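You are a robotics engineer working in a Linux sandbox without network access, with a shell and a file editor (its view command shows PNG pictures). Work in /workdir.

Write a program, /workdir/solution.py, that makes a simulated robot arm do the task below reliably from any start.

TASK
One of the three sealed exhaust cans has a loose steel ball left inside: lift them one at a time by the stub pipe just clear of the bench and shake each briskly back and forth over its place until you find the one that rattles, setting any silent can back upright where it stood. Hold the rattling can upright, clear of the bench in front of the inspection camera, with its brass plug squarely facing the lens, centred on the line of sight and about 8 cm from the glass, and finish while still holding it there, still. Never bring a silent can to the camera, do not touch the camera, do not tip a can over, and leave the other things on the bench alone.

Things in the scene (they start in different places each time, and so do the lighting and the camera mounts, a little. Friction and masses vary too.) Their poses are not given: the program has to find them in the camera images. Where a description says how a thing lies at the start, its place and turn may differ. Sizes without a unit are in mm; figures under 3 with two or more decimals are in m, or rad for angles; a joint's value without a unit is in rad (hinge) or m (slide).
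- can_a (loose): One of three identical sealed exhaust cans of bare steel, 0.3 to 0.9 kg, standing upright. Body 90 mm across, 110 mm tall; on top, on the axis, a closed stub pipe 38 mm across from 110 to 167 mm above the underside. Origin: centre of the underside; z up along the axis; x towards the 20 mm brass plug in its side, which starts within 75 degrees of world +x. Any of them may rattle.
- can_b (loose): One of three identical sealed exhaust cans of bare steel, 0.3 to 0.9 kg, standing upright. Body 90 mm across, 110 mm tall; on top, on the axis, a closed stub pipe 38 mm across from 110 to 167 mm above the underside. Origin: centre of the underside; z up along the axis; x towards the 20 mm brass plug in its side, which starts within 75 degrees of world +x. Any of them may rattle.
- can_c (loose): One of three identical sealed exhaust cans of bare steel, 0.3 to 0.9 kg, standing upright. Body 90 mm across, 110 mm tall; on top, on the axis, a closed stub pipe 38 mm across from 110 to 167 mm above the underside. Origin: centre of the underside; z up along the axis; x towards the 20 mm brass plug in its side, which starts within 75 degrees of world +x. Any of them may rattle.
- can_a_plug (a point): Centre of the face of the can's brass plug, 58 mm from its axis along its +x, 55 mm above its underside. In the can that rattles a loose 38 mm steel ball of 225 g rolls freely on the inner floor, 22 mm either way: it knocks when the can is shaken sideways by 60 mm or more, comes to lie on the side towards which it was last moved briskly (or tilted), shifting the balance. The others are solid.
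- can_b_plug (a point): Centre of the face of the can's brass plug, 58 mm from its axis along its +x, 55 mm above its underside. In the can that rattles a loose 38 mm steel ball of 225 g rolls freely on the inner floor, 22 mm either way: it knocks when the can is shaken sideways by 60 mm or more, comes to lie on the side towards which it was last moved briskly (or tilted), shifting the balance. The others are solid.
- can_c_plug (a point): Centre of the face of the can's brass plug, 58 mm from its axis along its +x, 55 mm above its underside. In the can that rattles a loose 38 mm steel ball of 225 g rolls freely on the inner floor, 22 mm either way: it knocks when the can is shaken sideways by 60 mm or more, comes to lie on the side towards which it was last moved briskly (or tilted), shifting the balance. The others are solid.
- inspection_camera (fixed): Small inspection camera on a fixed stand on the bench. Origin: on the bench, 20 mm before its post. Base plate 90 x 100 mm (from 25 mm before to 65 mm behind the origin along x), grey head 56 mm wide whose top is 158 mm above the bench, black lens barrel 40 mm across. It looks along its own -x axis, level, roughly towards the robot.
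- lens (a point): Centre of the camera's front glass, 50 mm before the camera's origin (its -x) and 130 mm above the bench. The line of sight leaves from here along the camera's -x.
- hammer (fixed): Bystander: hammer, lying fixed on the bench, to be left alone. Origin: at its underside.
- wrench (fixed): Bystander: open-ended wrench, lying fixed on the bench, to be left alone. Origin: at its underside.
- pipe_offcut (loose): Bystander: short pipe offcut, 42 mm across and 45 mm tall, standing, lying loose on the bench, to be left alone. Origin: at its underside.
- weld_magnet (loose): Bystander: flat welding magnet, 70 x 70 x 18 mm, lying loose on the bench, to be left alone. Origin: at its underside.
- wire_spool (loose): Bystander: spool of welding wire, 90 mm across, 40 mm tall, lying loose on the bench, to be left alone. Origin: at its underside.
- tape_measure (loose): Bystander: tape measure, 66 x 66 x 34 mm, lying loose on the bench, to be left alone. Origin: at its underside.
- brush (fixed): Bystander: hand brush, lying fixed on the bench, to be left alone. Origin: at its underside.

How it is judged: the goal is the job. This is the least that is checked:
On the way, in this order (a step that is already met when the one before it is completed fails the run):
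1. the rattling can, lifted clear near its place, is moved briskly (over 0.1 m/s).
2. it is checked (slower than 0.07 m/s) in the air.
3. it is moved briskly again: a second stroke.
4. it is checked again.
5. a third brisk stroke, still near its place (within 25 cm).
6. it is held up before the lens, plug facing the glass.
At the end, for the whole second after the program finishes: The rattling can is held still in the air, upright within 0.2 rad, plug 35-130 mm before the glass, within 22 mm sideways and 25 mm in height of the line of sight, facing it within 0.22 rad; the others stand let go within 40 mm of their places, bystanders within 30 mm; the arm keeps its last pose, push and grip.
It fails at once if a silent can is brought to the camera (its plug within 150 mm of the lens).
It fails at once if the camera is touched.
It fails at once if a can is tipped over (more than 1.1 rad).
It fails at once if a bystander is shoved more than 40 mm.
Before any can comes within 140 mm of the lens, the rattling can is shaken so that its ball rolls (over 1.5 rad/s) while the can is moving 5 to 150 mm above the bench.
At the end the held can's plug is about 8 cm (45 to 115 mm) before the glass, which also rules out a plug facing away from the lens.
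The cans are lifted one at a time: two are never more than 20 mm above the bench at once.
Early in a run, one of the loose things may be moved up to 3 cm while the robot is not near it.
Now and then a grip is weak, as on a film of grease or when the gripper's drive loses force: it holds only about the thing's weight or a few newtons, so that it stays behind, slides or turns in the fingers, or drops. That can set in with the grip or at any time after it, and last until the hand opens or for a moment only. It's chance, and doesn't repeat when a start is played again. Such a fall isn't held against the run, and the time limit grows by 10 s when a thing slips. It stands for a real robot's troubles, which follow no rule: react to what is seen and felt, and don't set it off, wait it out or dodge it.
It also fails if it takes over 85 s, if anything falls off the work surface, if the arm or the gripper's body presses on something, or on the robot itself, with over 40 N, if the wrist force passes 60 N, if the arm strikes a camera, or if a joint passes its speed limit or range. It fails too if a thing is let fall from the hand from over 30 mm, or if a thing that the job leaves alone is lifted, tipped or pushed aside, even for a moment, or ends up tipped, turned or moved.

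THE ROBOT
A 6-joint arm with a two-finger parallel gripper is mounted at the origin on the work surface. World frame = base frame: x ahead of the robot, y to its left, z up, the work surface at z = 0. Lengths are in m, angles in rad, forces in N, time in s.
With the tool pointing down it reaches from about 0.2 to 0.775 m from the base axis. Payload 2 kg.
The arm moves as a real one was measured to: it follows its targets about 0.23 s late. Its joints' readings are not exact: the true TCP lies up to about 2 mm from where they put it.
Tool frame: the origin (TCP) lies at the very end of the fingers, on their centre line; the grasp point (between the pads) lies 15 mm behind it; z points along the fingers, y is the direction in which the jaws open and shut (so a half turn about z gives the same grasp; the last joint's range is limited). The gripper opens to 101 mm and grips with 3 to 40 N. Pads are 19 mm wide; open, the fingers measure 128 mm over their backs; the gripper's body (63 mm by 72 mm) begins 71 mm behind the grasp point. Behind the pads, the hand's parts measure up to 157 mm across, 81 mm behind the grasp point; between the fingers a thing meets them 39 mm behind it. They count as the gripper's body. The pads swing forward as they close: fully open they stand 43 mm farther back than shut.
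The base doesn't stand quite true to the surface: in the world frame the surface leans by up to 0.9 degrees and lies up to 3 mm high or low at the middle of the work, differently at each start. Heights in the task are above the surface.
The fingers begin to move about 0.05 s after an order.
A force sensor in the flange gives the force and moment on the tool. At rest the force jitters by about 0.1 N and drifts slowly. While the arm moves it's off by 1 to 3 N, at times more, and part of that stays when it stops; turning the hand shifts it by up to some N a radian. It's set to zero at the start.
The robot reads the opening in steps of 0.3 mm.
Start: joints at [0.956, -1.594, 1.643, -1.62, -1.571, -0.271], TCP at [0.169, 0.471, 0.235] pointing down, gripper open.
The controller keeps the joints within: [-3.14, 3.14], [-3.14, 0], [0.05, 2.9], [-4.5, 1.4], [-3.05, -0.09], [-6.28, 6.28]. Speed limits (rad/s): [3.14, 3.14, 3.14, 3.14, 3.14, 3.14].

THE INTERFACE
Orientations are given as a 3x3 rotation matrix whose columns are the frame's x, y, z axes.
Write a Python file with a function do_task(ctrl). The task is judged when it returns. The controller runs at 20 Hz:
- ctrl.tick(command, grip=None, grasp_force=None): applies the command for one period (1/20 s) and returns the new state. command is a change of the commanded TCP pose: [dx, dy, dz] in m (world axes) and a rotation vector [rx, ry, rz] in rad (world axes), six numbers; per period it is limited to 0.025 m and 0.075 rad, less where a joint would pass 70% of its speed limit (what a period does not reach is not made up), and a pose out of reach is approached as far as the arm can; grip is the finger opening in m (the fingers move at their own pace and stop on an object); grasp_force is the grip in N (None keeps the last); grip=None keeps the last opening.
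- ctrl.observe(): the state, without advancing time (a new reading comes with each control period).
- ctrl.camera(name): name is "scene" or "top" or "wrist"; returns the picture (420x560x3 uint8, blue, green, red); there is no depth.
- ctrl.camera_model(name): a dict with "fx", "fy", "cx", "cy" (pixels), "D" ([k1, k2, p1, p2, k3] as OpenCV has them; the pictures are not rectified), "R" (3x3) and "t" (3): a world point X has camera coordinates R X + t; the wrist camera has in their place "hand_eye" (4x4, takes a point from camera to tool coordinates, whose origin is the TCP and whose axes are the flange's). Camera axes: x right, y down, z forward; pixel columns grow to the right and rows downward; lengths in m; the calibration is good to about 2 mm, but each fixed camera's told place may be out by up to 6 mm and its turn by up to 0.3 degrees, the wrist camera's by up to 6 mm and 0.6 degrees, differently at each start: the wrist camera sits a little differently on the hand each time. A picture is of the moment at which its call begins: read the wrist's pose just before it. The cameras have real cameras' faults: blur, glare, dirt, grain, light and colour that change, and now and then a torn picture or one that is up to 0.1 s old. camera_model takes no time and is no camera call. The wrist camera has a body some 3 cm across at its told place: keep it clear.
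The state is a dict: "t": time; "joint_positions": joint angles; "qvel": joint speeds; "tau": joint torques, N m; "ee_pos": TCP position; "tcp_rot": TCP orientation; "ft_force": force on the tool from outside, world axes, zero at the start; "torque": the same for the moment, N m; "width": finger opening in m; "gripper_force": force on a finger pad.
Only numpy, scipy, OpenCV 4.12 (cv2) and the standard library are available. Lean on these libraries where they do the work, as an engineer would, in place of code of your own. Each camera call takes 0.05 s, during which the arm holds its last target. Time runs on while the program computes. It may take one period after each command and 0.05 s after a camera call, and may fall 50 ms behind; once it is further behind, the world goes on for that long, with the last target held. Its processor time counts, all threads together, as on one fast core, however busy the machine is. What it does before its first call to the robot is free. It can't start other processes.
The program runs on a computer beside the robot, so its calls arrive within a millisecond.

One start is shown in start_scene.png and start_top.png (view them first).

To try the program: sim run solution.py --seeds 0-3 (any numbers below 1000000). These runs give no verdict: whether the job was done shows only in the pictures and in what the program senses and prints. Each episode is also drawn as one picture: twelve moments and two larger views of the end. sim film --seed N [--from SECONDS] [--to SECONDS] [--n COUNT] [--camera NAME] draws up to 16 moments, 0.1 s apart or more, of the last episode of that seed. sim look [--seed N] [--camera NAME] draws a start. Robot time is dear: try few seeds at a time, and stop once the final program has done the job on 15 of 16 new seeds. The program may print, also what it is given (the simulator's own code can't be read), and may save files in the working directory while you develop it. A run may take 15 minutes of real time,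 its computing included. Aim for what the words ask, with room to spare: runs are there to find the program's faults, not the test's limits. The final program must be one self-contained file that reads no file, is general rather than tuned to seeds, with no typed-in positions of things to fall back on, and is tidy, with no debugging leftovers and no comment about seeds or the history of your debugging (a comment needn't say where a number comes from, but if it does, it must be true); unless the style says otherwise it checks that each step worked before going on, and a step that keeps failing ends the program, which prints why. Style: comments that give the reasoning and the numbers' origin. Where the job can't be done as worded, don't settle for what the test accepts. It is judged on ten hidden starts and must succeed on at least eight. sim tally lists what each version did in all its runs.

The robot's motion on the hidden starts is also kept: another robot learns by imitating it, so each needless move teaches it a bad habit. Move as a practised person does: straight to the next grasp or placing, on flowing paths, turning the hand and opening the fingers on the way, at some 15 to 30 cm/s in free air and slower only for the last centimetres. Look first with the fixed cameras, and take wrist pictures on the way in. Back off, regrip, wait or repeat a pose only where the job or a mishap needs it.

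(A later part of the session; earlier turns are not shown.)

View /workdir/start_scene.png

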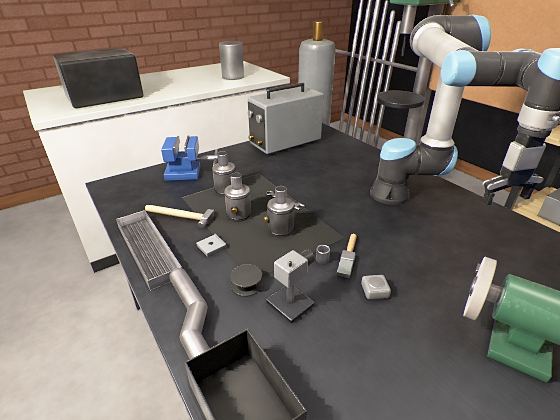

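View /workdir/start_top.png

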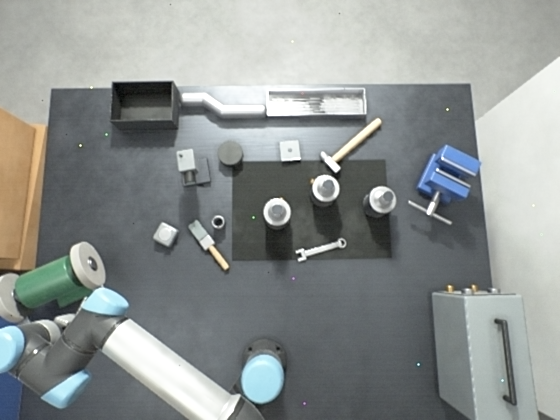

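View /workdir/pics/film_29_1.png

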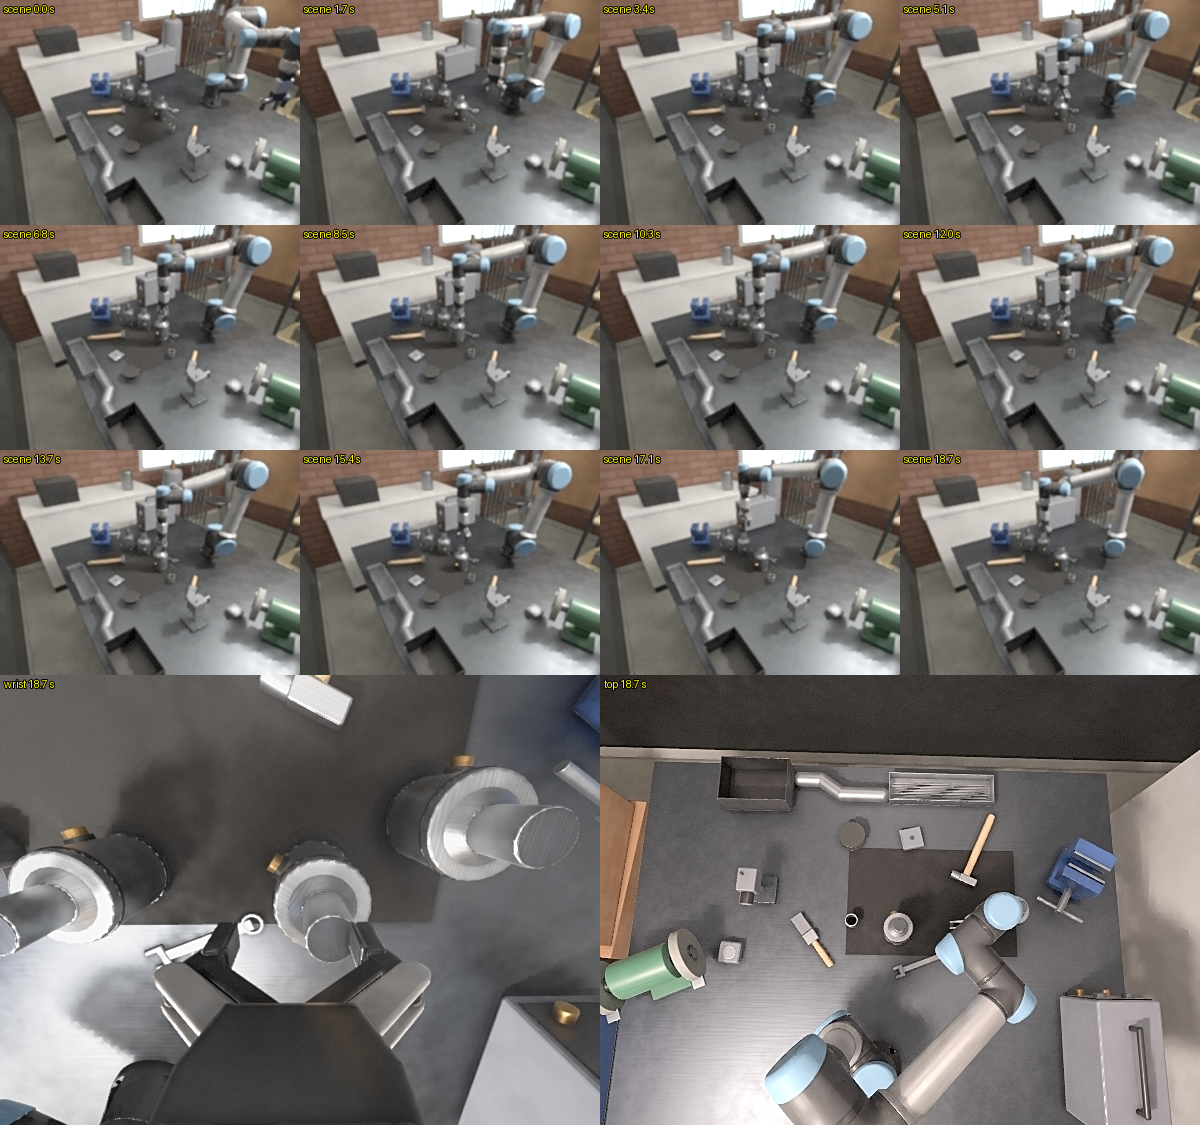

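```bash
cd /workdir; python3 - <<'E'
s=open('dev/exp1.py').read()
s=s.replace("    pic('top','s');pic('scene','s');pic('wrist','s')\n","    go(cur,1.,'w');pic('wrist','s');go([.25,.4,.235,.7],1.,'w');go(cur,3,'w');pic('top','s');pic('scene','s')\n    fn='/workdir/data/tmp_%d.pkl'%time.time_ns();print(fn)\n")
s=s.replace("L['pics'][0][3]","L['pics'][1][3]")
s=s.replace("    fn='/workdir/data/tmp_%d.pkl'%time.time_ns();pickle.dump(L,open(fn,'wb'));print(fn)","        pickle.dump(L,open(fn,'wb'))")
s=s.replace("L['log'].append((tag,cur.copy(),s))","L['log'].append((tag,cur.copy(),s))\n        if s['ft_force'][2]>25: pickle.dump(L,open(fn,'wb')); raise RuntimeError('hit')")
open('dev/exp1.py','w').write(s)
E
sim run dev/exp1.py --seeds 1-2 | python3 dev/ren.py exp1 v;python3 dev/v1.py data/exp1_1.pkl
```

View /workdir/pics/p.png

View /workdir/pics/w.png

```text
seed 1: ran (50.2 s)
  peaks (forces smoothed over 0.04 s; joint_speed as a share of its limit): {'wrist_N': 9.65, 'joint_speed': 0.3}
  printed:
    (np.float64(0.41600000000000015), np.float64(-0.05799999999999961)) 0.77414966
    (np.float64(0.40600000000000014), np.float64(-0.2779999999999998)) 0.77014756
    (np.float64(0.4760000000000002), np.float64(-0.4059999999999999)) 0.73151135
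seed 2: ran (50.2 s)
  peaks (forces smoothed over 0.04 s; joint_speed as a share of its limit): {'wrist_N': 9.38, 'joint_speed': 0.22}
  printed:
    (np.float64(0.42200000000000015), np.float64(0.05400000000000049)) 0.75603735
    (np.float64(0.40800000000000014), np.float64(-0.32599999999999985)) 0.7391003
    (np.float64(0.4680000000000002), np.float64(-0.14199999999999968)) 0.7119269
seed 1 drawn, picture: /workdir/pics/film_31_1.png
seed 2 drawn, picture: /workdir/pics/film_31_2.png
2 run
```

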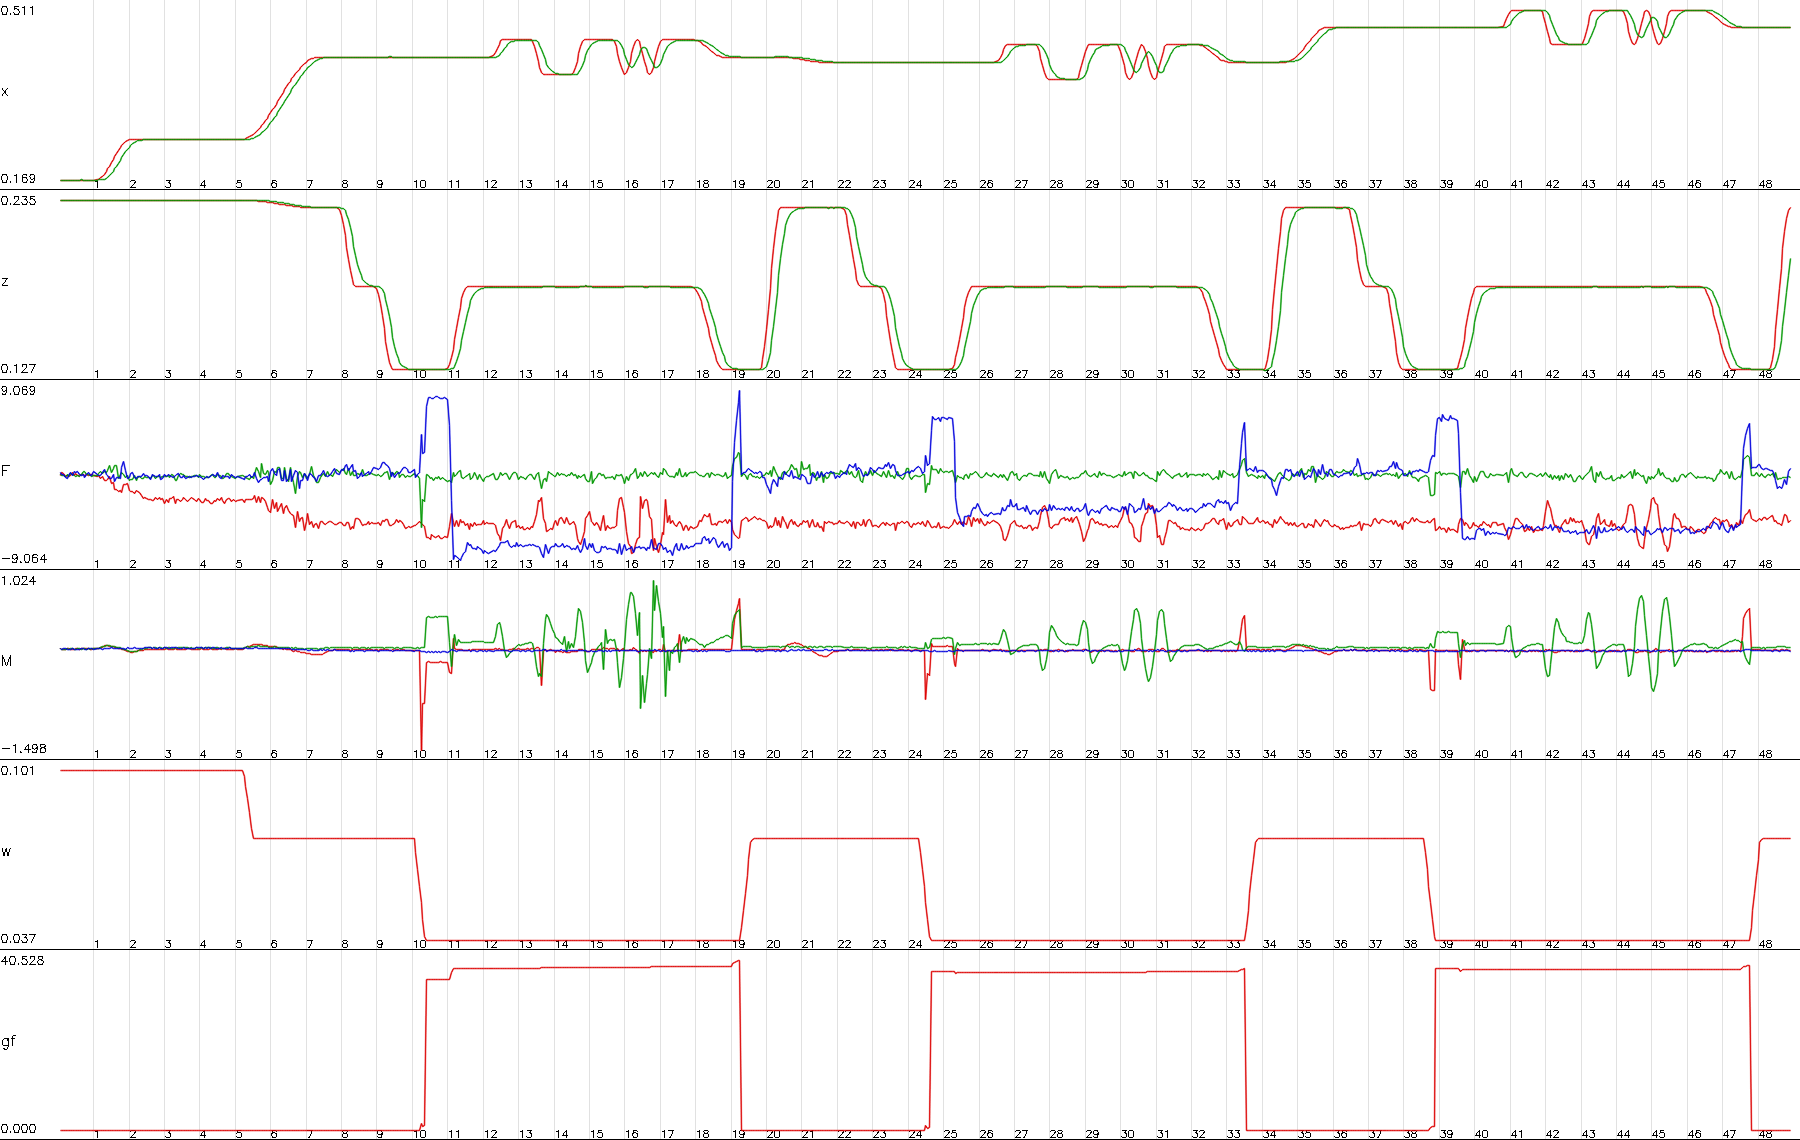

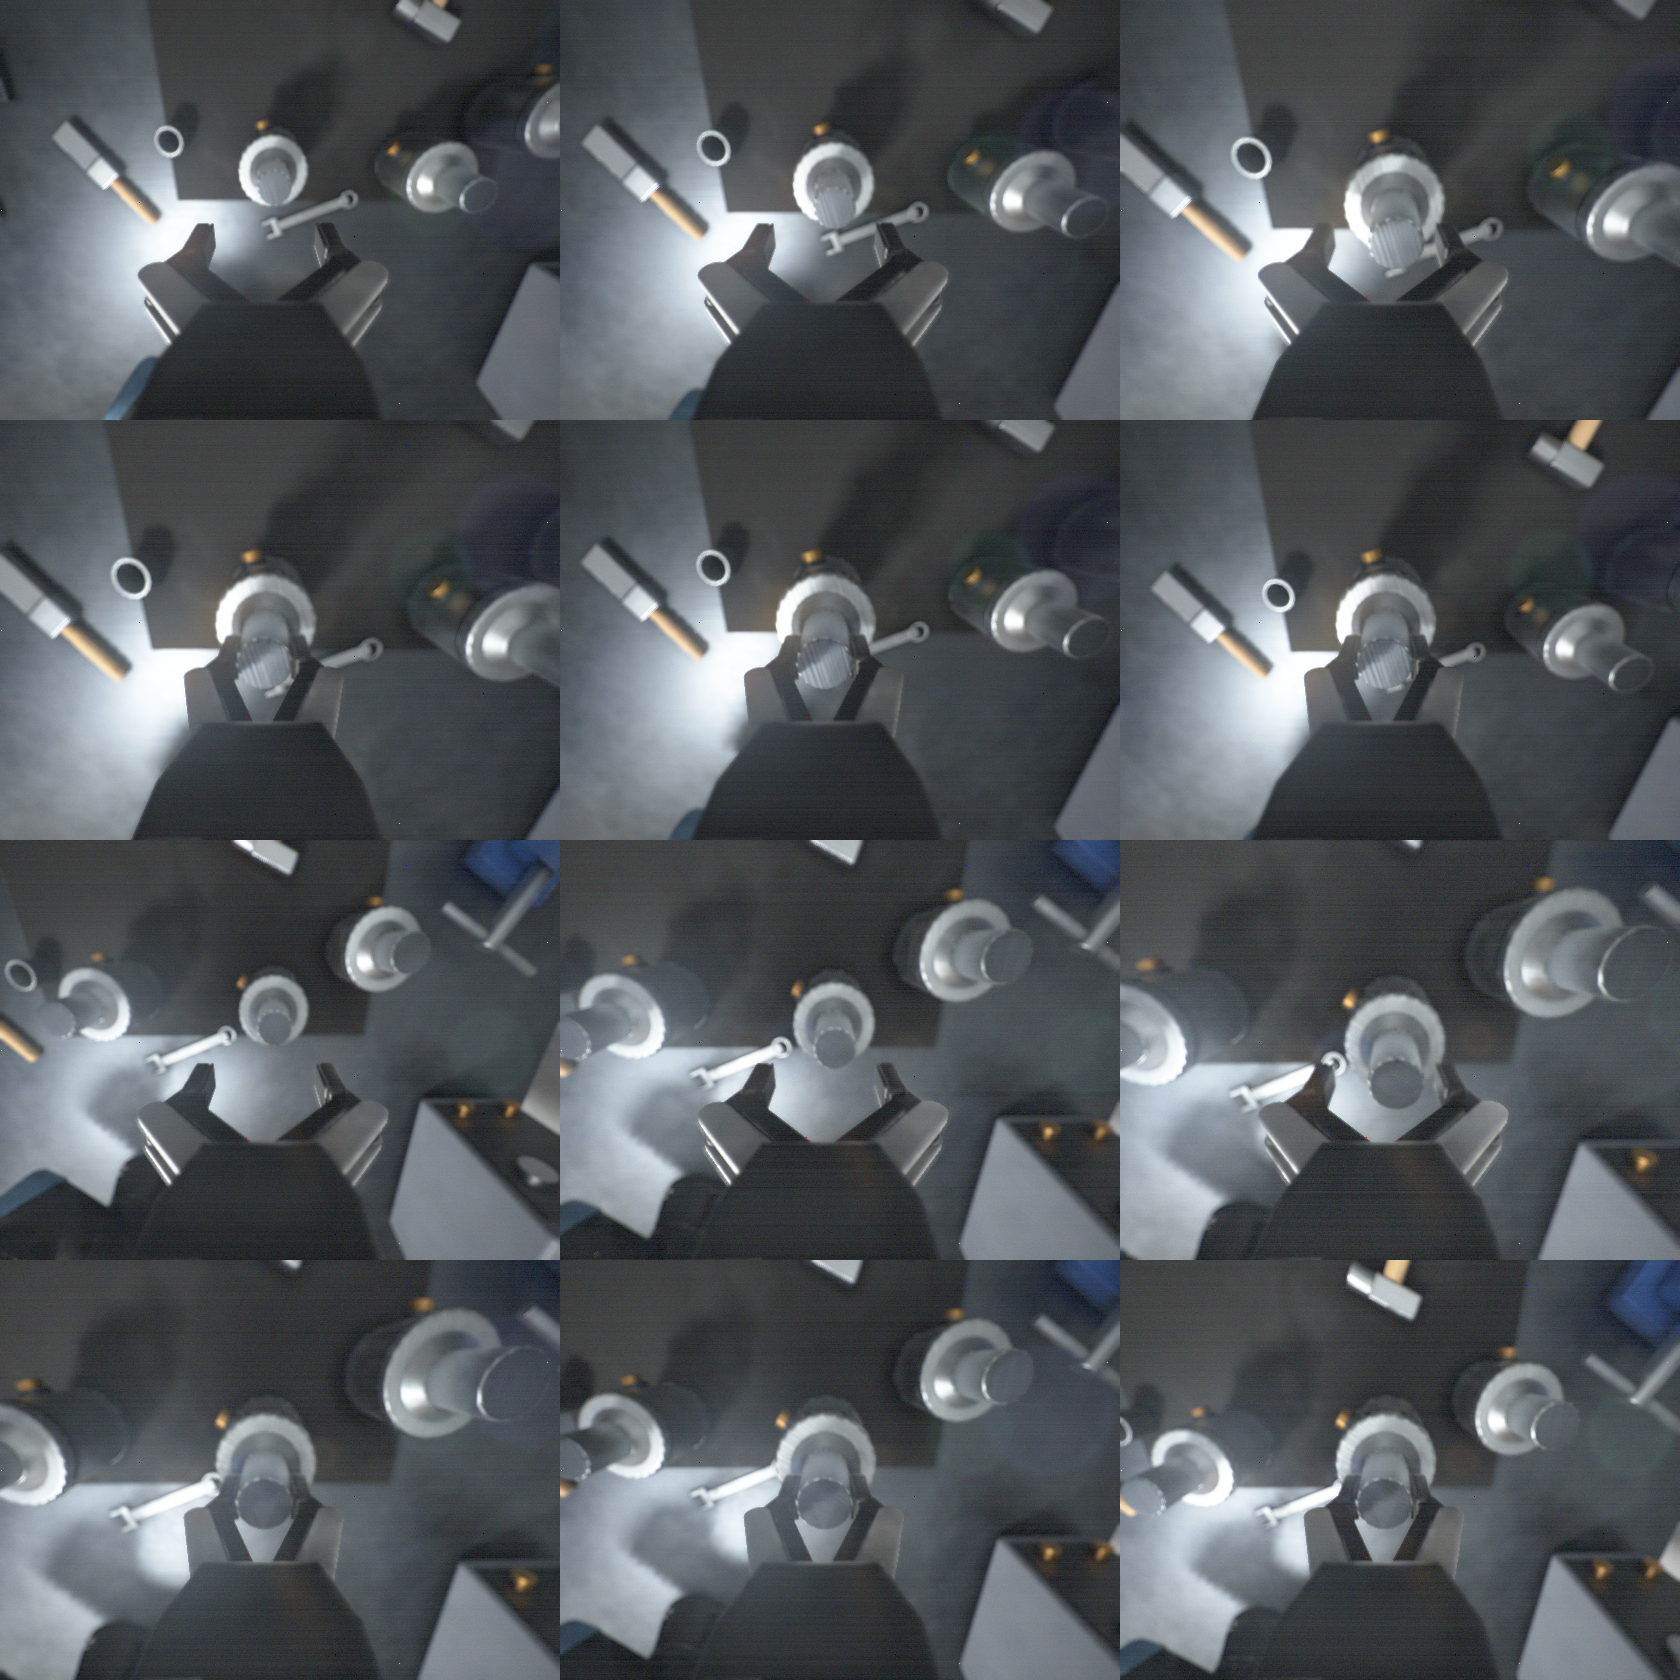

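```bash
cd /workdir; cat > dev/v2.py <<'E'
import pickle,sys;from plot import *
P=[]
for f in sys.argv[1:]:
  L=pickle.load(open(f,'rb'))
  for k in range(3):
    lg=[l for l in L['log'] if l[0]=='shake%d'%k];t=np.array([s['t'] for _,_,s in lg]);g=lambda k:np.array([s[k] for _,_,s in lg]);cm=np.array([c for _,c,_ in lg])
    x=g('ee_pos')[:,0];M=g('torque')
    A=np.stack([np.roll(np.diff(cm[:,0],prepend=cm[0,0]),i) for i in range(0,12)]+[np.ones(len(t))],1)
    co=np.linalg.lstsq(A,M[:,1],rcond=None)[0];r=M[:,1]-A@co
    a=np.gradient(np.gradient(x))*400
    a=np.r_[0,np.diff(x,2),0]*400;B=np.c_[a,np.roll(a,1),np.roll(a,-1),np.ones(len(t))];c2=np.linalg.lstsq(B,M[:,1],rcond=None)[0]
    print(f,k,'Fz',g('ft_force')[:,2].mean().round(2),'res',r.std().round(4),(M[:,1]-B@c2).std().round(4),c2.round(3),'Mx',M[:,0].std().round(4),'vmax',np.abs(np.diff(x)).max()*20,'amax',abs(a).max())
    P.append(('M',t,np.c_[M[:,:2],r]))
plot(P,'pics/p.png')
print(np.c_[cm[:30,0]-cm[0,0],x[:30]-x[0]].round(4).T)
E
python3 dev/v2.py data/exp1_1.pkl data/exp1_2.pkl
python3 -c "
import pickle,cv2,numpy as np
ims=[]
for f in (1,2):
  L=pickle.load(open('data/exp1_%d.pkl'%f,'rb'));w=[p for p in L['pics'] if p[0]=='wrist']
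  ims.append(np.hstack([cv2.resize(w[i][3][100:330,160:380],None,fx=3,fy=3,interpolation=cv2.INTER_CUBIC) for i in (2,3,5)]))
cv2.imwrite('pics/w.png',np.vstack(ims))"
```

View /workdir/pics/p.png

View /workdir/pics/w.png

```text
data/exp1_1.pkl 0 Fz -7.72 res 0.1332 0.1112 [ 1.147 -0.341 -0.418  0.09 ] Mx 0.0581 vmax 0.20675019394540972 amax 1.657969665162029
data/exp1_1.pkl 1 Fz -3.61 res 0.0089 0.007 [ 0.41  -0.029 -0.063  0.062] Mx 0.0099 vmax 0.20583495079823044 amax 1.65885263233152
data/exp1_1.pkl 2 Fz -5.87 res 0.0105 0.0083 [ 0.54  -0.045 -0.083  0.076] Mx 0.0107 vmax 0.20613946112980397 amax 1.6791218132604202
data/exp1_2.pkl 0 Fz -3.42 res 0.0101 0.0085 [ 0.37  -0.011 -0.04  -0.032] Mx 0.0065 vmax 0.20455715160071275 amax 1.6726467275102852
data/exp1_2.pkl 1 Fz -6.08 res 0.1821 0.1838 [ 0.549 -0.01  -0.145 -0.033] Mx 0.0146 vmax 0.20511813082954244 amax 1.68159618524526
data/exp1_2.pkl 2 Fz -3.29 res 0.0075 0.0064 [ 0.371 -0.02  -0.042 -0.026] Mx 0.0096 vmax 0.20555460995520303 amax 1.6700086723721252
[[ 0.      0.0064  0.0152  0.0239  0.0303  0.0327  0.0327  0.0327  0.0327
   0.0327  0.0327  0.0327  0.0327  0.0327  0.0327  0.0327  0.0327  0.0327
   0.0327  0.0327  0.0327  0.0327  0.0292  0.0195  0.0054 -0.0101 -0.0242
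  -0.0339 -0.0373 -0.0373]
 [ 0.      0.0002  0.001   0.0031  0.0069  0.012   0.0176  0.0225  0.0264
   0.0292  0.0311  0.0324  0.0333  0.0339  0.0343  0.0345  0.0347  0.0348
   0.0349  0.0349  0.0349  0.035   0.035   0.0347  0.0335  0.0302  0.0241
   0.0154  0.0051 -0.0051]]
```

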